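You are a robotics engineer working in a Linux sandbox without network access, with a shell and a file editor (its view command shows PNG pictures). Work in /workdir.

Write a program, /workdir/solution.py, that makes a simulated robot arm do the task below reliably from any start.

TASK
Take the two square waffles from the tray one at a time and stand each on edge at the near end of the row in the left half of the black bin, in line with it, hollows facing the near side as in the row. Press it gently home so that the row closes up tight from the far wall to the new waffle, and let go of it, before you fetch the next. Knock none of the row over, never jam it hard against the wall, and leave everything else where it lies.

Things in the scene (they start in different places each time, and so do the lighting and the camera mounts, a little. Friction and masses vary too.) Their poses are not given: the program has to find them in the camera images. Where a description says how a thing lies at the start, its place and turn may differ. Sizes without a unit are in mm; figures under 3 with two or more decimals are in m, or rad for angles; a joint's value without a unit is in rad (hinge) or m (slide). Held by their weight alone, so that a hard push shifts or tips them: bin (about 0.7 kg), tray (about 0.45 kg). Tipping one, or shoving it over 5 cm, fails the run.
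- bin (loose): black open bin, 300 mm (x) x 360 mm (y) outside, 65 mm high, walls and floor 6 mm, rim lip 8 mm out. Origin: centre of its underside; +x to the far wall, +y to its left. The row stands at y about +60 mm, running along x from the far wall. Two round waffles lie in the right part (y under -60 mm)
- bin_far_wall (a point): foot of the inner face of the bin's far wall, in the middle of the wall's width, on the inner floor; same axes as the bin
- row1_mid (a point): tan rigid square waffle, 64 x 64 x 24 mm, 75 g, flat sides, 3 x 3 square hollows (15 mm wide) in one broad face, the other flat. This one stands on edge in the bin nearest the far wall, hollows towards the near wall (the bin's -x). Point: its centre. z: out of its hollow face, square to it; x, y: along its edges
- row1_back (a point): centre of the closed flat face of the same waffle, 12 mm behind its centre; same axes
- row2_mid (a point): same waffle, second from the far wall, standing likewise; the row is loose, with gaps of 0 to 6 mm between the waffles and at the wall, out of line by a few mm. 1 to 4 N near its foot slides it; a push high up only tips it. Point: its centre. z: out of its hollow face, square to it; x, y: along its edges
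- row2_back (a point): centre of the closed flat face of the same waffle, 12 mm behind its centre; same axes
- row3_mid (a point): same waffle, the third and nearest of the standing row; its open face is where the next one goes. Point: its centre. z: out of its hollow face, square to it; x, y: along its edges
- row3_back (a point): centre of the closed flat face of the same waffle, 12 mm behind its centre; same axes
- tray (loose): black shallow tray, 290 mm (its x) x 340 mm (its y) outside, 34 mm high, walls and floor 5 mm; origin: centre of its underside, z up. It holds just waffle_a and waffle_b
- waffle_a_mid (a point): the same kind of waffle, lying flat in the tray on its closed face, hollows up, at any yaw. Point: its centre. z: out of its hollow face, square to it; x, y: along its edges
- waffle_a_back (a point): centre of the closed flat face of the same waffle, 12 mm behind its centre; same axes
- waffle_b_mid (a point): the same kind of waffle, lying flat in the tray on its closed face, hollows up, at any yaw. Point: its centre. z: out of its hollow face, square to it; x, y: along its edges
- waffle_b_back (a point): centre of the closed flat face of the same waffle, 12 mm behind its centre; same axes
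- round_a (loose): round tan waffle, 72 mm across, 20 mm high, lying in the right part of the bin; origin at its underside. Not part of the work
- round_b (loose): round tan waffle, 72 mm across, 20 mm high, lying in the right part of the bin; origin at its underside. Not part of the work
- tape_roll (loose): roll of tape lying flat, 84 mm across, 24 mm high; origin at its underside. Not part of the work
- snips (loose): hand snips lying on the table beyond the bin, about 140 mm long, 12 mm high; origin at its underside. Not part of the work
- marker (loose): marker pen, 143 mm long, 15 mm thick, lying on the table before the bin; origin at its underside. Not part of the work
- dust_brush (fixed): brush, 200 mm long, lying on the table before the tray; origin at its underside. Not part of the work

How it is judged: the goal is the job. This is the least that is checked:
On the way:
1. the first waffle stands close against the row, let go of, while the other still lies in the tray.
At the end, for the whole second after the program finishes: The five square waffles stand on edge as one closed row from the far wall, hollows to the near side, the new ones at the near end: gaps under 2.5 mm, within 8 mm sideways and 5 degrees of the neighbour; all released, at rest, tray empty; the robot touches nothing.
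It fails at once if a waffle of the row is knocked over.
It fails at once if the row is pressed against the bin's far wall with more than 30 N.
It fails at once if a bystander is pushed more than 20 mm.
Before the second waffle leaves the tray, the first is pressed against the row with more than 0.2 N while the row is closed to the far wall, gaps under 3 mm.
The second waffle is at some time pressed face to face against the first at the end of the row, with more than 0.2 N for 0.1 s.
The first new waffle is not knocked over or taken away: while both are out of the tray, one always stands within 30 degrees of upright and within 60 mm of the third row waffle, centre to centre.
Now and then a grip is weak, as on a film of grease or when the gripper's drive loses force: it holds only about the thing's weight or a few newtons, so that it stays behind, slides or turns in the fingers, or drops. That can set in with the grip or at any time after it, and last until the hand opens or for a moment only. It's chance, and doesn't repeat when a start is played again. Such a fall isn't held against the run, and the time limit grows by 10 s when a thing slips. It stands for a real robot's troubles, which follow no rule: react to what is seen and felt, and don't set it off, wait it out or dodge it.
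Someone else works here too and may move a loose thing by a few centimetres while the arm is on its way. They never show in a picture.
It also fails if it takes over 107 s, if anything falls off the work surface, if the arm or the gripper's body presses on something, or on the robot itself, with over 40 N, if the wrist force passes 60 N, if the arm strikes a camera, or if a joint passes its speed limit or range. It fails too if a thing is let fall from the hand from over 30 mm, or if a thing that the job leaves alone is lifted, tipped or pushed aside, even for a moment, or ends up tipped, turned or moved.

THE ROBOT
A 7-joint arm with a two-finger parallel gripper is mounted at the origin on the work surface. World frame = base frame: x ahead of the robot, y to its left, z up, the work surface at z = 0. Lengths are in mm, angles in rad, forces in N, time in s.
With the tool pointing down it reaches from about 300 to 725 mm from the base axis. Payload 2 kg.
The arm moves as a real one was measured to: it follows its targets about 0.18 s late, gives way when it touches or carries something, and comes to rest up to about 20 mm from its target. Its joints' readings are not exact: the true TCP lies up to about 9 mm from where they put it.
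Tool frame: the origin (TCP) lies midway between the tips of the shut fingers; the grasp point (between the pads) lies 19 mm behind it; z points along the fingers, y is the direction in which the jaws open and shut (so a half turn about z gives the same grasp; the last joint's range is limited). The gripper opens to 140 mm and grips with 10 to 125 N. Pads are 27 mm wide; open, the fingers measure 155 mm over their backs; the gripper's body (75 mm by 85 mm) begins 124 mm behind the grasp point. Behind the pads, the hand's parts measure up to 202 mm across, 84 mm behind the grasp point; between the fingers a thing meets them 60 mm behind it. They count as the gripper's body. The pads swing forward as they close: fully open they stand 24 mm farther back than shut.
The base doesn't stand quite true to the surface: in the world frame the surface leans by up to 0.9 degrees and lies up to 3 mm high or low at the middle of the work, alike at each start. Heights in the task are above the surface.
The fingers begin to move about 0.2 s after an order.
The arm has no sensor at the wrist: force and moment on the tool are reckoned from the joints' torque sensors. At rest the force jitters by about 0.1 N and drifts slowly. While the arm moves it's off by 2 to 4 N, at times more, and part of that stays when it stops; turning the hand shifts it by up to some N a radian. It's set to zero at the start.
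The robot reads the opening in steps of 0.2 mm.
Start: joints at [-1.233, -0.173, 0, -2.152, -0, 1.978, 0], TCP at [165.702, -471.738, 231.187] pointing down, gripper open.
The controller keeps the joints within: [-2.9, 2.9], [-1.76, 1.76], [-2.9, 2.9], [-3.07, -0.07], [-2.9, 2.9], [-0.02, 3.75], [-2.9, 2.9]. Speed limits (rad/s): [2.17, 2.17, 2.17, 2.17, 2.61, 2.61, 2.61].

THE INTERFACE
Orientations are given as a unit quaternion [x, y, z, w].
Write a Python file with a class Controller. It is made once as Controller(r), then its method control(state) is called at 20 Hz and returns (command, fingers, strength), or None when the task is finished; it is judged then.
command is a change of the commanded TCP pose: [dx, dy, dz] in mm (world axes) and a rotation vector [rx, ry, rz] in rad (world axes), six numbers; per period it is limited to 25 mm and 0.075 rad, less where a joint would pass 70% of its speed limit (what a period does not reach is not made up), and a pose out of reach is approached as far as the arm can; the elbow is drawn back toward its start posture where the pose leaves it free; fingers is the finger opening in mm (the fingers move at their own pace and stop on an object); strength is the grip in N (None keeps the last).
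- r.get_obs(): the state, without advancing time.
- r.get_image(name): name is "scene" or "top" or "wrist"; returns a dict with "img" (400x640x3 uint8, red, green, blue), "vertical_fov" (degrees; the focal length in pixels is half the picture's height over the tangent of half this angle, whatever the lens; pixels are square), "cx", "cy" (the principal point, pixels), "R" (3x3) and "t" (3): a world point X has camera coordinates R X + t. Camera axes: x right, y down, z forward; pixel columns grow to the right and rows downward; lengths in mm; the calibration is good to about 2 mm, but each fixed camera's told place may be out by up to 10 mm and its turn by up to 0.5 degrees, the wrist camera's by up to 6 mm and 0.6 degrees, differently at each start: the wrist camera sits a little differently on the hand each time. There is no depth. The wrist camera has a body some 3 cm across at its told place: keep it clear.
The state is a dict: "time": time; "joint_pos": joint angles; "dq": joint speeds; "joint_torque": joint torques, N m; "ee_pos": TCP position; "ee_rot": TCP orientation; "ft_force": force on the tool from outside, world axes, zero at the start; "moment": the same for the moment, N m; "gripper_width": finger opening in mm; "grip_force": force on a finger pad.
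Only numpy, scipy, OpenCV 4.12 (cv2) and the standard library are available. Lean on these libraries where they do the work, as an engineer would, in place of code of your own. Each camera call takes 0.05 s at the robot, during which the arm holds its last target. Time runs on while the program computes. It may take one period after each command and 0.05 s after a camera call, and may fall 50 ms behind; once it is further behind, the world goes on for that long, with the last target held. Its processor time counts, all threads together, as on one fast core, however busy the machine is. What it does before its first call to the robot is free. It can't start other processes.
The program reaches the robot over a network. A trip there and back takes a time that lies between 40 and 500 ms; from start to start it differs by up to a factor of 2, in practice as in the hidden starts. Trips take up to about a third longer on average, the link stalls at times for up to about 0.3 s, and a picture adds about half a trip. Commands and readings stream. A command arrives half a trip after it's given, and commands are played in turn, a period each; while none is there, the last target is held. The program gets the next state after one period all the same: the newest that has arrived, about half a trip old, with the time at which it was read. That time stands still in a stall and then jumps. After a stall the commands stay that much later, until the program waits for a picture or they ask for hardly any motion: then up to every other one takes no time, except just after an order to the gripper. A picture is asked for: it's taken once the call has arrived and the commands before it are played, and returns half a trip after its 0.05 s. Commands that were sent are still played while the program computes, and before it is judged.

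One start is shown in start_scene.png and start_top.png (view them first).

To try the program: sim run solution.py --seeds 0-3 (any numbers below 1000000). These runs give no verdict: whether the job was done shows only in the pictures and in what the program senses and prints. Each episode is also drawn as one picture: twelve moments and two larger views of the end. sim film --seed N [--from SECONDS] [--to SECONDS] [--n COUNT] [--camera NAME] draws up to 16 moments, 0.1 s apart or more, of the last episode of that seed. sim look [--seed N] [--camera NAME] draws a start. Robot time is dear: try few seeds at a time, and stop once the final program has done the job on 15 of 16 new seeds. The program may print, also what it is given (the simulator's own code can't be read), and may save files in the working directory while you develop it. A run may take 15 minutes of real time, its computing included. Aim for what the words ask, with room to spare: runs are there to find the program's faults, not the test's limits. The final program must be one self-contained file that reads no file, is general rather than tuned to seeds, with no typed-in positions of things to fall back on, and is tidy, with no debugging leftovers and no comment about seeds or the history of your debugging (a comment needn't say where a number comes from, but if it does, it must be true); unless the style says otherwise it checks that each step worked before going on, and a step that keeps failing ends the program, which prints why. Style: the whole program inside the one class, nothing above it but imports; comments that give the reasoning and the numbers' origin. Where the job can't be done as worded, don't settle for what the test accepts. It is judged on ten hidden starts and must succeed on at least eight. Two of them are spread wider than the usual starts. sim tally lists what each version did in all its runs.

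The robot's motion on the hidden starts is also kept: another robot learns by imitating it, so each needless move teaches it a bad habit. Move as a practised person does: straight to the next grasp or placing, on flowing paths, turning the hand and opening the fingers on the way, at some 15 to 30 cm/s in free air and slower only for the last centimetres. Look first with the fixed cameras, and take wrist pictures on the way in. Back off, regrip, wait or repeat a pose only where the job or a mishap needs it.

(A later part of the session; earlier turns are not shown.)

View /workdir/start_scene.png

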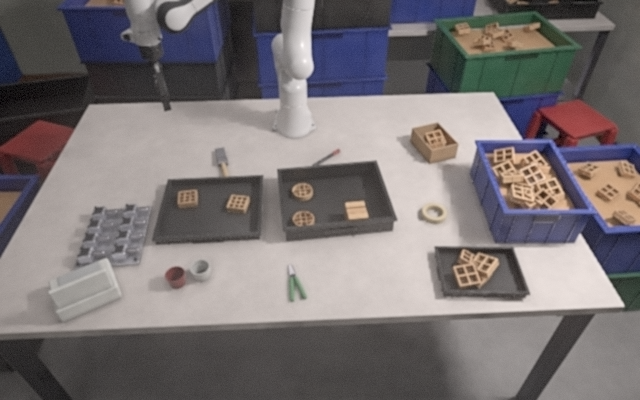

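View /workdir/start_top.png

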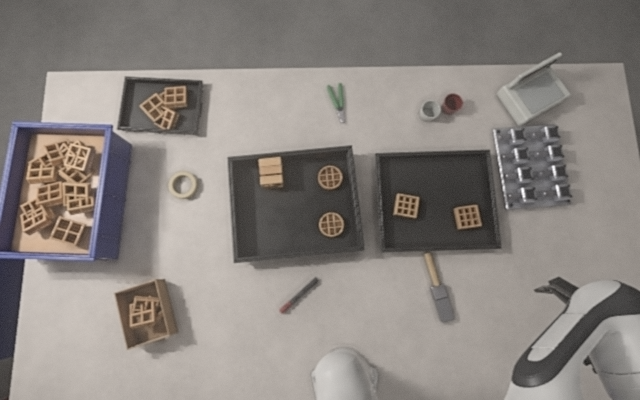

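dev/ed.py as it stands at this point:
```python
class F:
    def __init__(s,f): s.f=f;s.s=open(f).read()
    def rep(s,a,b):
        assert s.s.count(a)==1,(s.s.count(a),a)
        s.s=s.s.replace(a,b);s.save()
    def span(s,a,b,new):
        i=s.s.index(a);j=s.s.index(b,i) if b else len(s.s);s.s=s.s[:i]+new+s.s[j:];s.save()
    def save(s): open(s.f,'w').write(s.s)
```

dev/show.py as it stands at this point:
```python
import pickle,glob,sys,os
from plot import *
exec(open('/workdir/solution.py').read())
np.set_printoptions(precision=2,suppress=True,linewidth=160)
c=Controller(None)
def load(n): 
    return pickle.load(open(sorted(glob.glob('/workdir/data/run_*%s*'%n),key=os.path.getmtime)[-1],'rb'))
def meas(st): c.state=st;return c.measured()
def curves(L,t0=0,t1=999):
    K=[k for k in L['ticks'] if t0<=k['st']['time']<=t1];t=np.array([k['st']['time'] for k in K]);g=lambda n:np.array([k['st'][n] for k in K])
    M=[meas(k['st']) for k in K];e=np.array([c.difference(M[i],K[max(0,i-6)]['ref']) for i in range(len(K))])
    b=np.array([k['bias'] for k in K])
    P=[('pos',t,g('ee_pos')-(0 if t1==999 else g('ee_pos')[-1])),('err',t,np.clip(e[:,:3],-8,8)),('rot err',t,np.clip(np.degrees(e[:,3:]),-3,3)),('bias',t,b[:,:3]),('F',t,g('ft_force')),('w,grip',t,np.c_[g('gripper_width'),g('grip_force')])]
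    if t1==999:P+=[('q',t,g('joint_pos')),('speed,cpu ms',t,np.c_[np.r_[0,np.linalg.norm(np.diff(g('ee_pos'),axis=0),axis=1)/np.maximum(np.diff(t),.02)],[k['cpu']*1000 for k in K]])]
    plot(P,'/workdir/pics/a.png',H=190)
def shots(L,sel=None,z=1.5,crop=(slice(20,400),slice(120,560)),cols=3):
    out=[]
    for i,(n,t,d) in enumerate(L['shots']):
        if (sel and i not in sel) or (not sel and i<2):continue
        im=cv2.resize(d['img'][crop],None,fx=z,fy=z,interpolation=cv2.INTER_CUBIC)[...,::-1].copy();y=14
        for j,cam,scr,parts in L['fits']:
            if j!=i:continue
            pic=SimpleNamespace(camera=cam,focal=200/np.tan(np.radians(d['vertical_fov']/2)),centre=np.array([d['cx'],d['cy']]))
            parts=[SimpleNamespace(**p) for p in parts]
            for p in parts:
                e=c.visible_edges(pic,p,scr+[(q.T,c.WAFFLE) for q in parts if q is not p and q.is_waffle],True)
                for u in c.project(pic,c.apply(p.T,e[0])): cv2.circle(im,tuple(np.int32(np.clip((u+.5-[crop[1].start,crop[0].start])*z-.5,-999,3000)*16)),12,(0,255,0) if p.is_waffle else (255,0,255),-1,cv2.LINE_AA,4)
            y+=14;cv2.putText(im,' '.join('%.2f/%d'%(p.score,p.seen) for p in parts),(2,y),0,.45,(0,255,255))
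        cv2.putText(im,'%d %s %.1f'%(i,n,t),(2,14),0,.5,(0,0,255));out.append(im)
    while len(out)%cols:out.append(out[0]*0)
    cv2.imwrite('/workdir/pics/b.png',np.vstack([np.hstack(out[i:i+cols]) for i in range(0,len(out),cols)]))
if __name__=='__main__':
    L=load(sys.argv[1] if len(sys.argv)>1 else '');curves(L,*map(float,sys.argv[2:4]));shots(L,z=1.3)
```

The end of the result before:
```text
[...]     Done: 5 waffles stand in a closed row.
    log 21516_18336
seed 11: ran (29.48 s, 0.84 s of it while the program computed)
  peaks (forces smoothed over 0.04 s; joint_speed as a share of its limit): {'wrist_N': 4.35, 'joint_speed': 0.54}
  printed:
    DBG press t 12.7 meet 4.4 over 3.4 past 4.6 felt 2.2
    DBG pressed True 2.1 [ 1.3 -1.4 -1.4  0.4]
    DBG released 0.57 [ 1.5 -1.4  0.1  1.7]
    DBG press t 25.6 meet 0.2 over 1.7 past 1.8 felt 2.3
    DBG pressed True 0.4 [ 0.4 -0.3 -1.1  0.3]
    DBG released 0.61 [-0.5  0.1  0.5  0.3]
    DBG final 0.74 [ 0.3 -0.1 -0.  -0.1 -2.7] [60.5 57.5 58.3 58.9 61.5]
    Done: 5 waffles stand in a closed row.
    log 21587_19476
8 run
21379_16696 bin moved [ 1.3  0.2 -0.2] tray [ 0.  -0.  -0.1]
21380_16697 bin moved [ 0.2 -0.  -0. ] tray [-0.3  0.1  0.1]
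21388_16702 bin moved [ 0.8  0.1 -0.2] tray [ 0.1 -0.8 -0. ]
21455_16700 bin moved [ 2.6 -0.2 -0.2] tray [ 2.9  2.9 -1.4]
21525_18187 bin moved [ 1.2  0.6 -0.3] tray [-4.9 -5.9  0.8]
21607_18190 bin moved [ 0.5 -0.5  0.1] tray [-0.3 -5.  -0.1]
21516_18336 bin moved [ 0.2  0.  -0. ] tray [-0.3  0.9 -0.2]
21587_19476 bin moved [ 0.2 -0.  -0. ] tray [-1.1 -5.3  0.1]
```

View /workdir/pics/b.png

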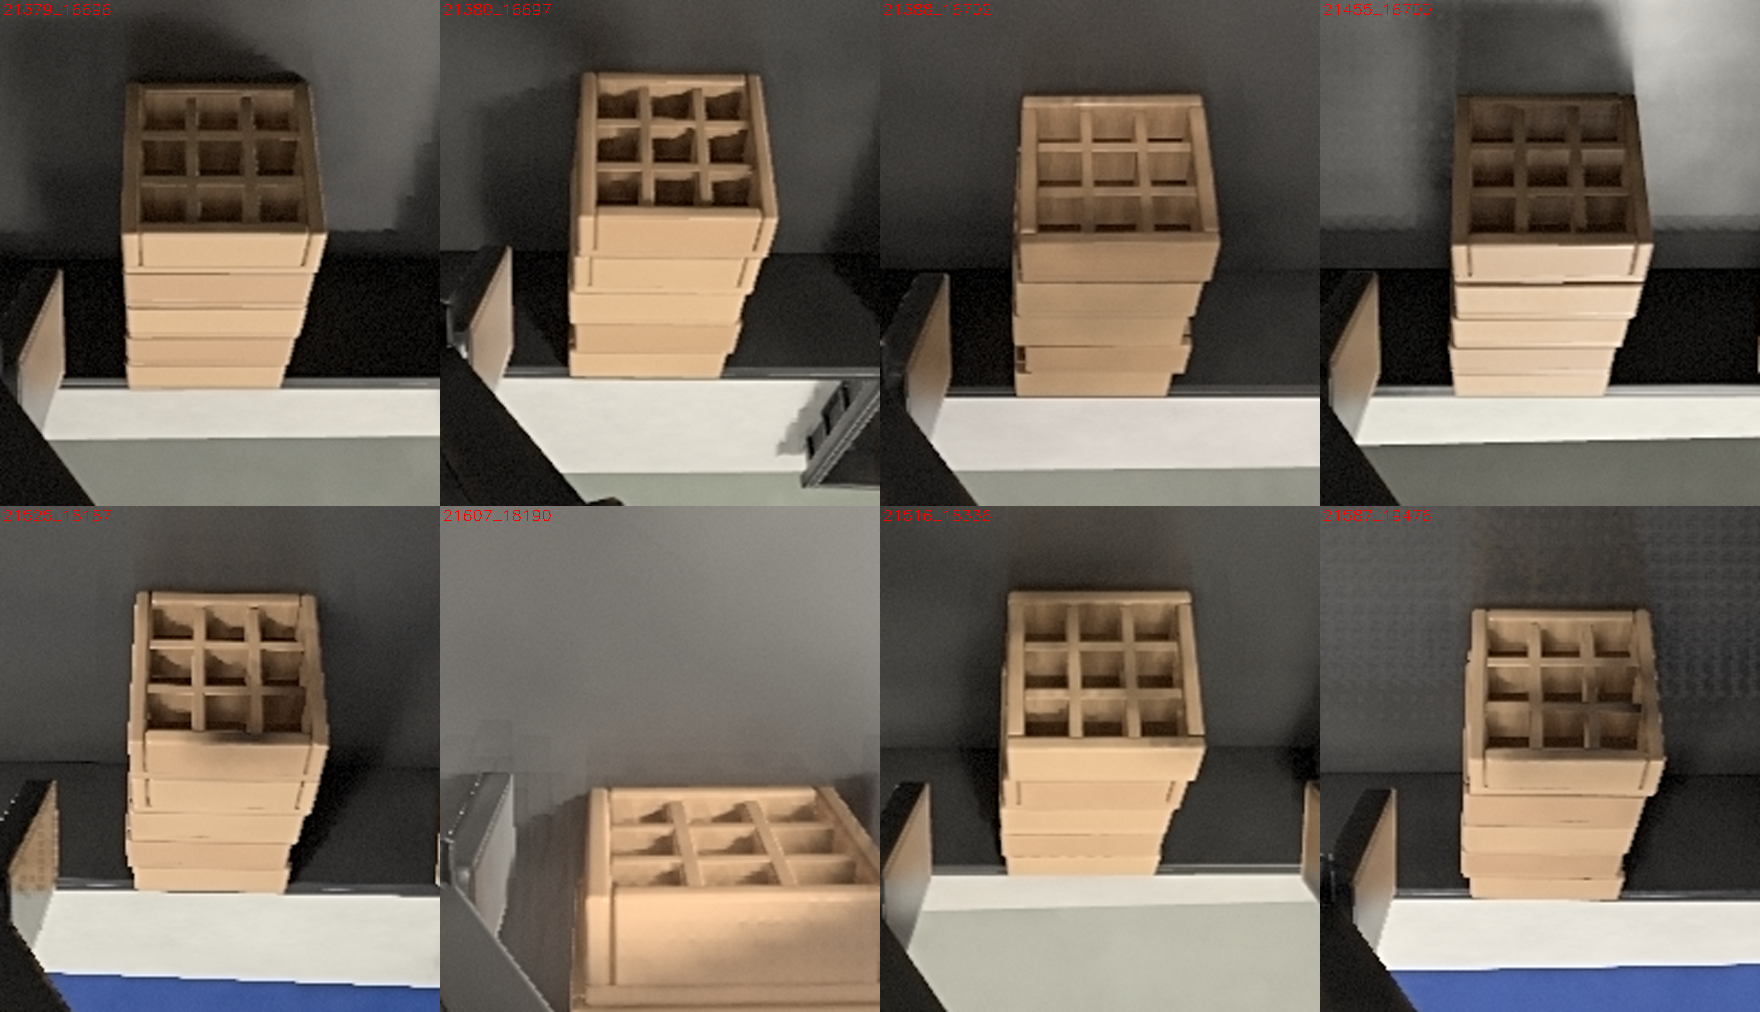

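```bash
cd /workdir/dev; python - <<'E'
from ed import F
f=F('show.py')
f.rep("        for j,cam,scr,parts in L['fits']:\n            if j!=i:continue\n","""        FF=[x for x in L['fits'] if x[0]==i];one=[x for x in FF if len(x[3])==1 and x[3][0]['is_waffle']];many=[x for x in FF if len(x[3])>1]
        FF=[x for x in FF if len(x[3])==1 and not x[3][0]['is_waffle']][-1:]+sorted(one,key=lambda x:x[3][0]['score']**2*x[3][0]['seen'])[-1:]+sorted(many,key=lambda x:x[3][-1]['score'])[-1:]
        for j,cam,scr,parts in FF:
""")
f.rep("shots(L,z=1.3)","shots(L,z=1.1,cols=4)")
E
python show.py 21607; cd ..; sim film --seed 9 --from 10 --to 46 --n 16 --camera top
```

View /workdir/pics/b.png

View /workdir/pics/a.png

```text
picture: /workdir/pics/part_0_9.png
```

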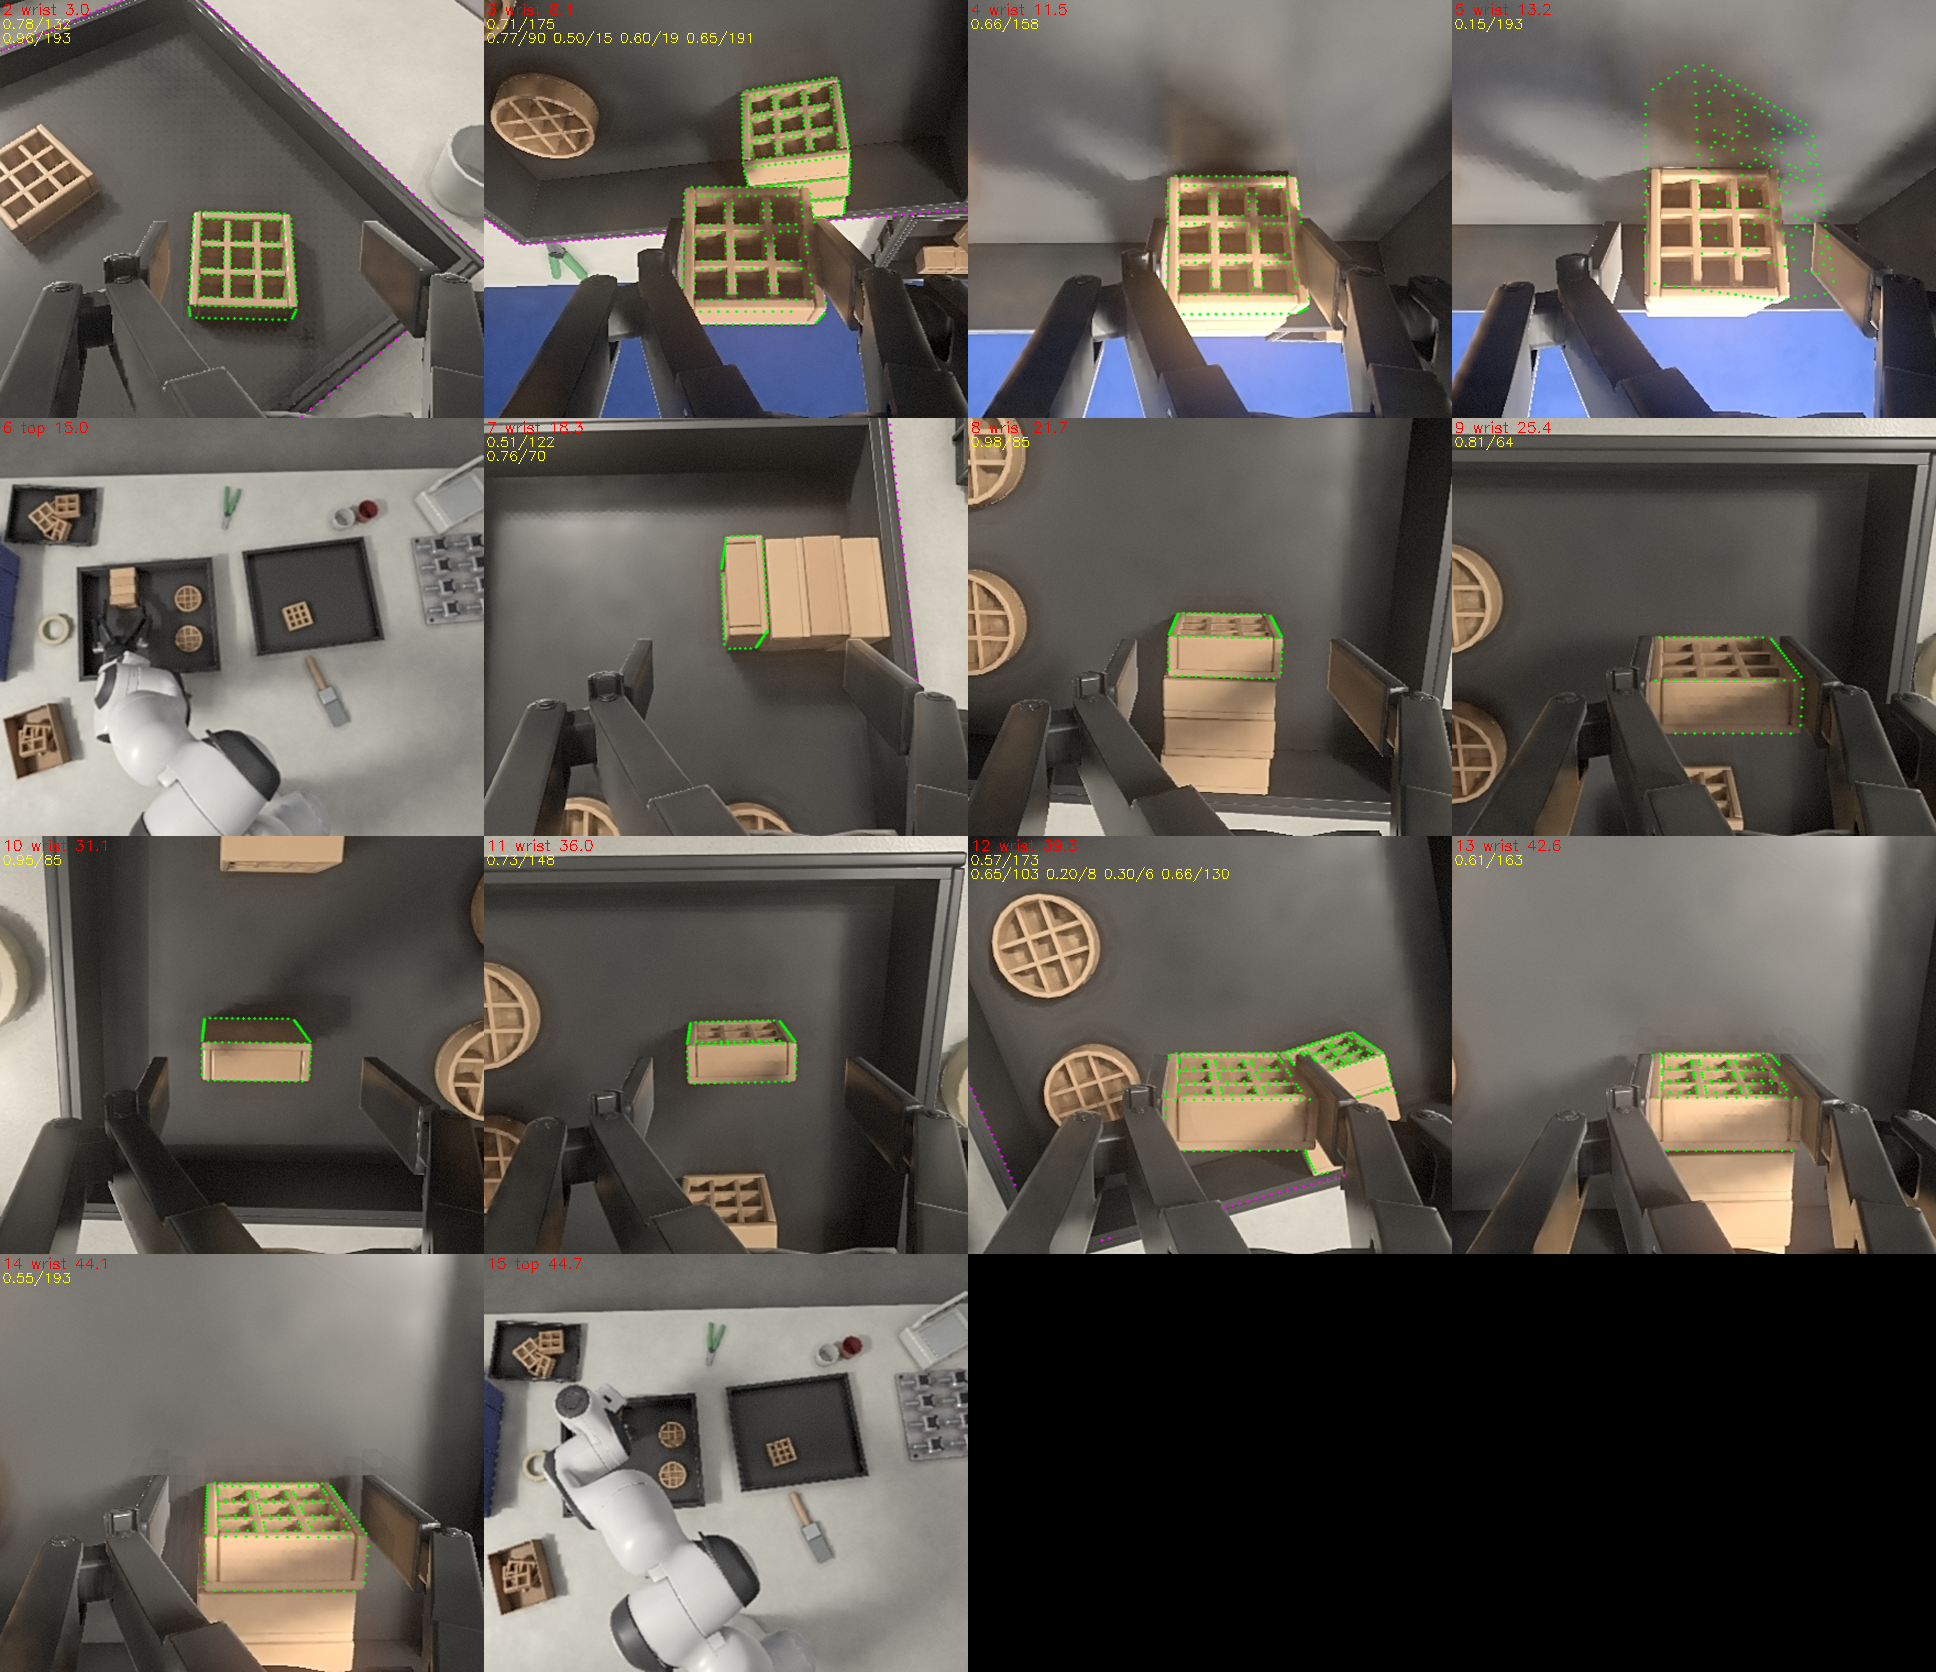

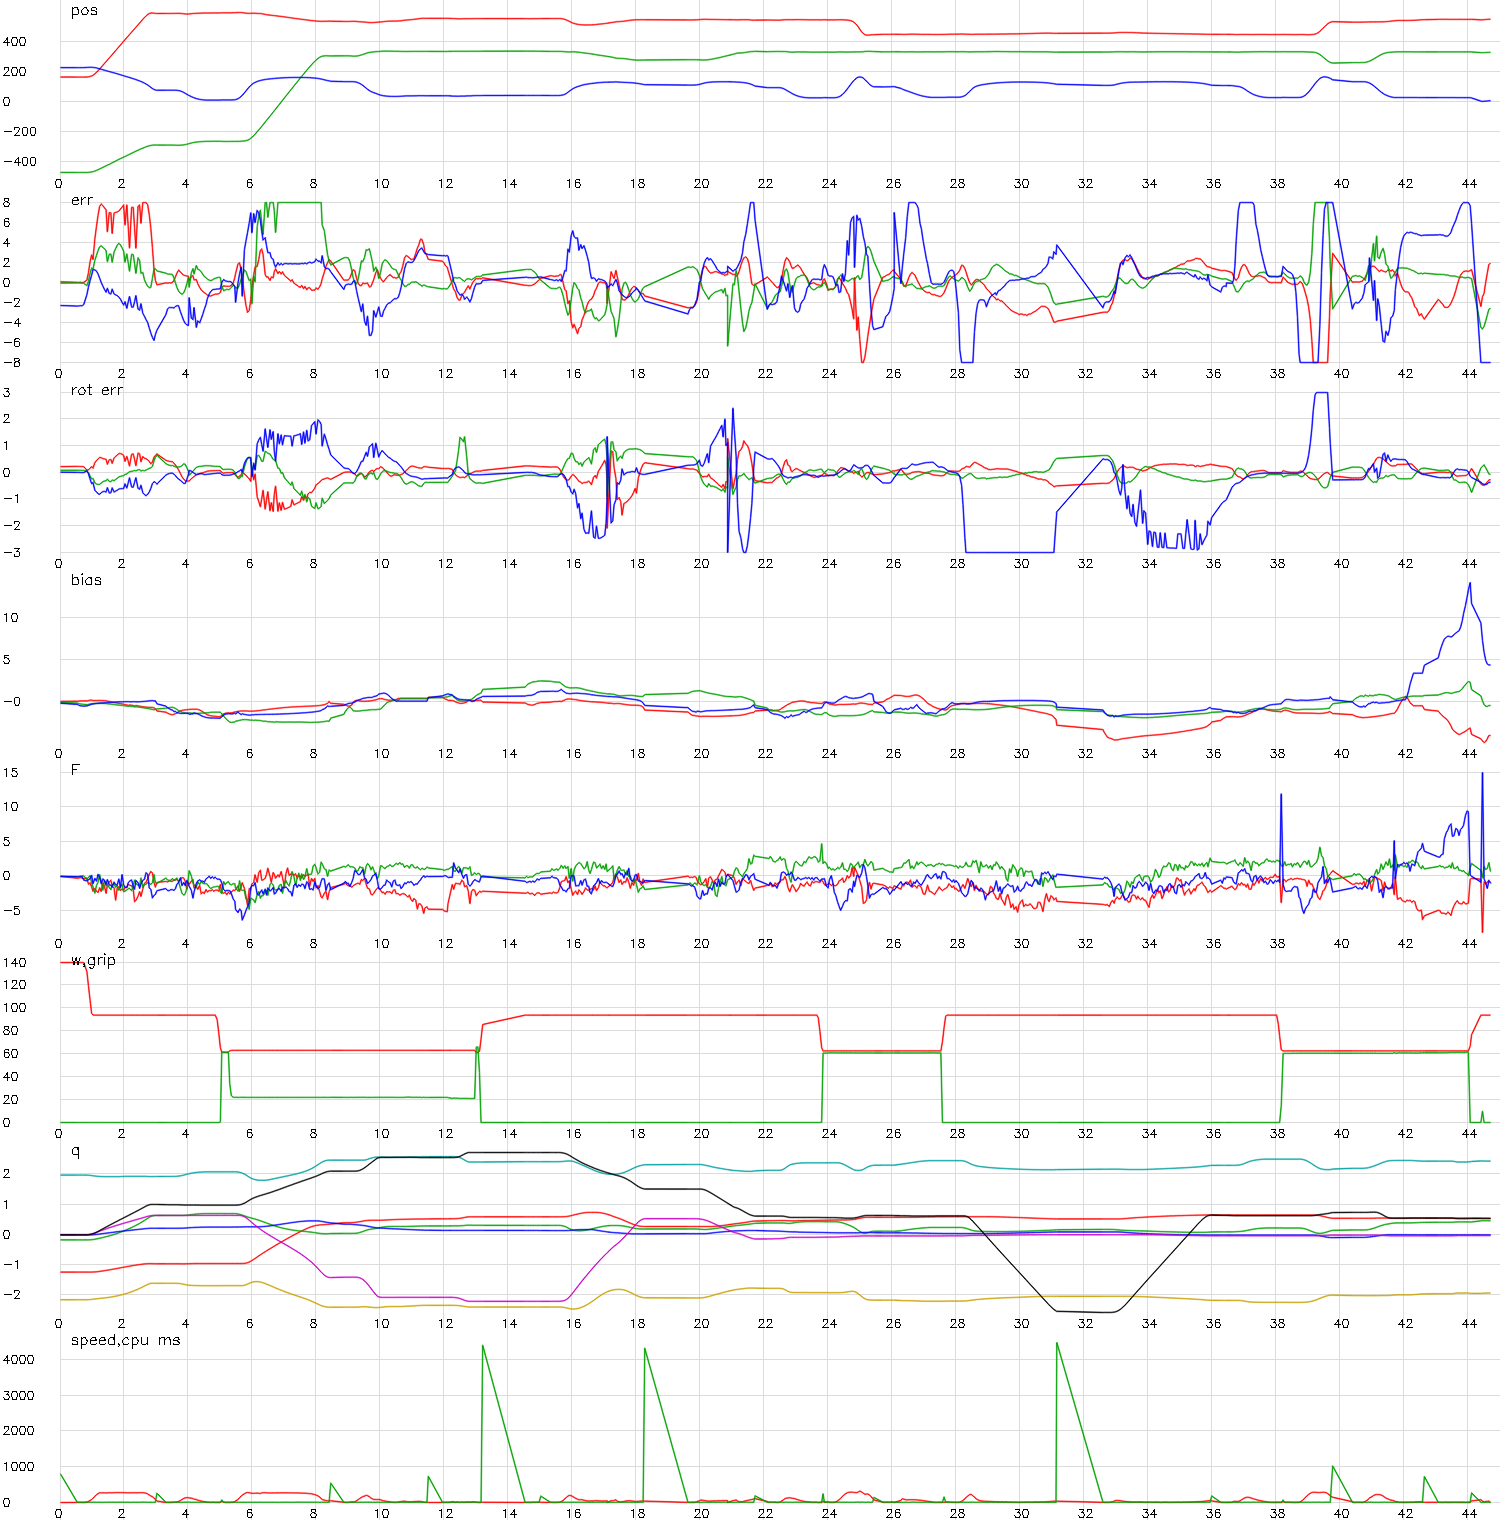

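```bash
cd /workdir/dev; python show.py 21455; python - <<'E'
from show import *
out=[]
for n in ('21455','21525','21607','21587'):
    L=load(n);a,b=L['shots'][1][2]['img'],L['shots'][-1][2]['img']
    im=np.dstack([a[...,1],b[...,1],b[...,1]]);d=L['shots'][1][2]
    im=cv2.resize(im[100:300,190:560],None,fx=2.4,fy=2.4,interpolation=cv2.INTER_CUBIC)
    out.append(im)
cv2.imwrite('../pics/c.png',np.vstack([np.hstack(out[:2]),np.hstack(out[2:])]))
E
```

View /workdir/pics/b.png

View /workdir/pics/c.png

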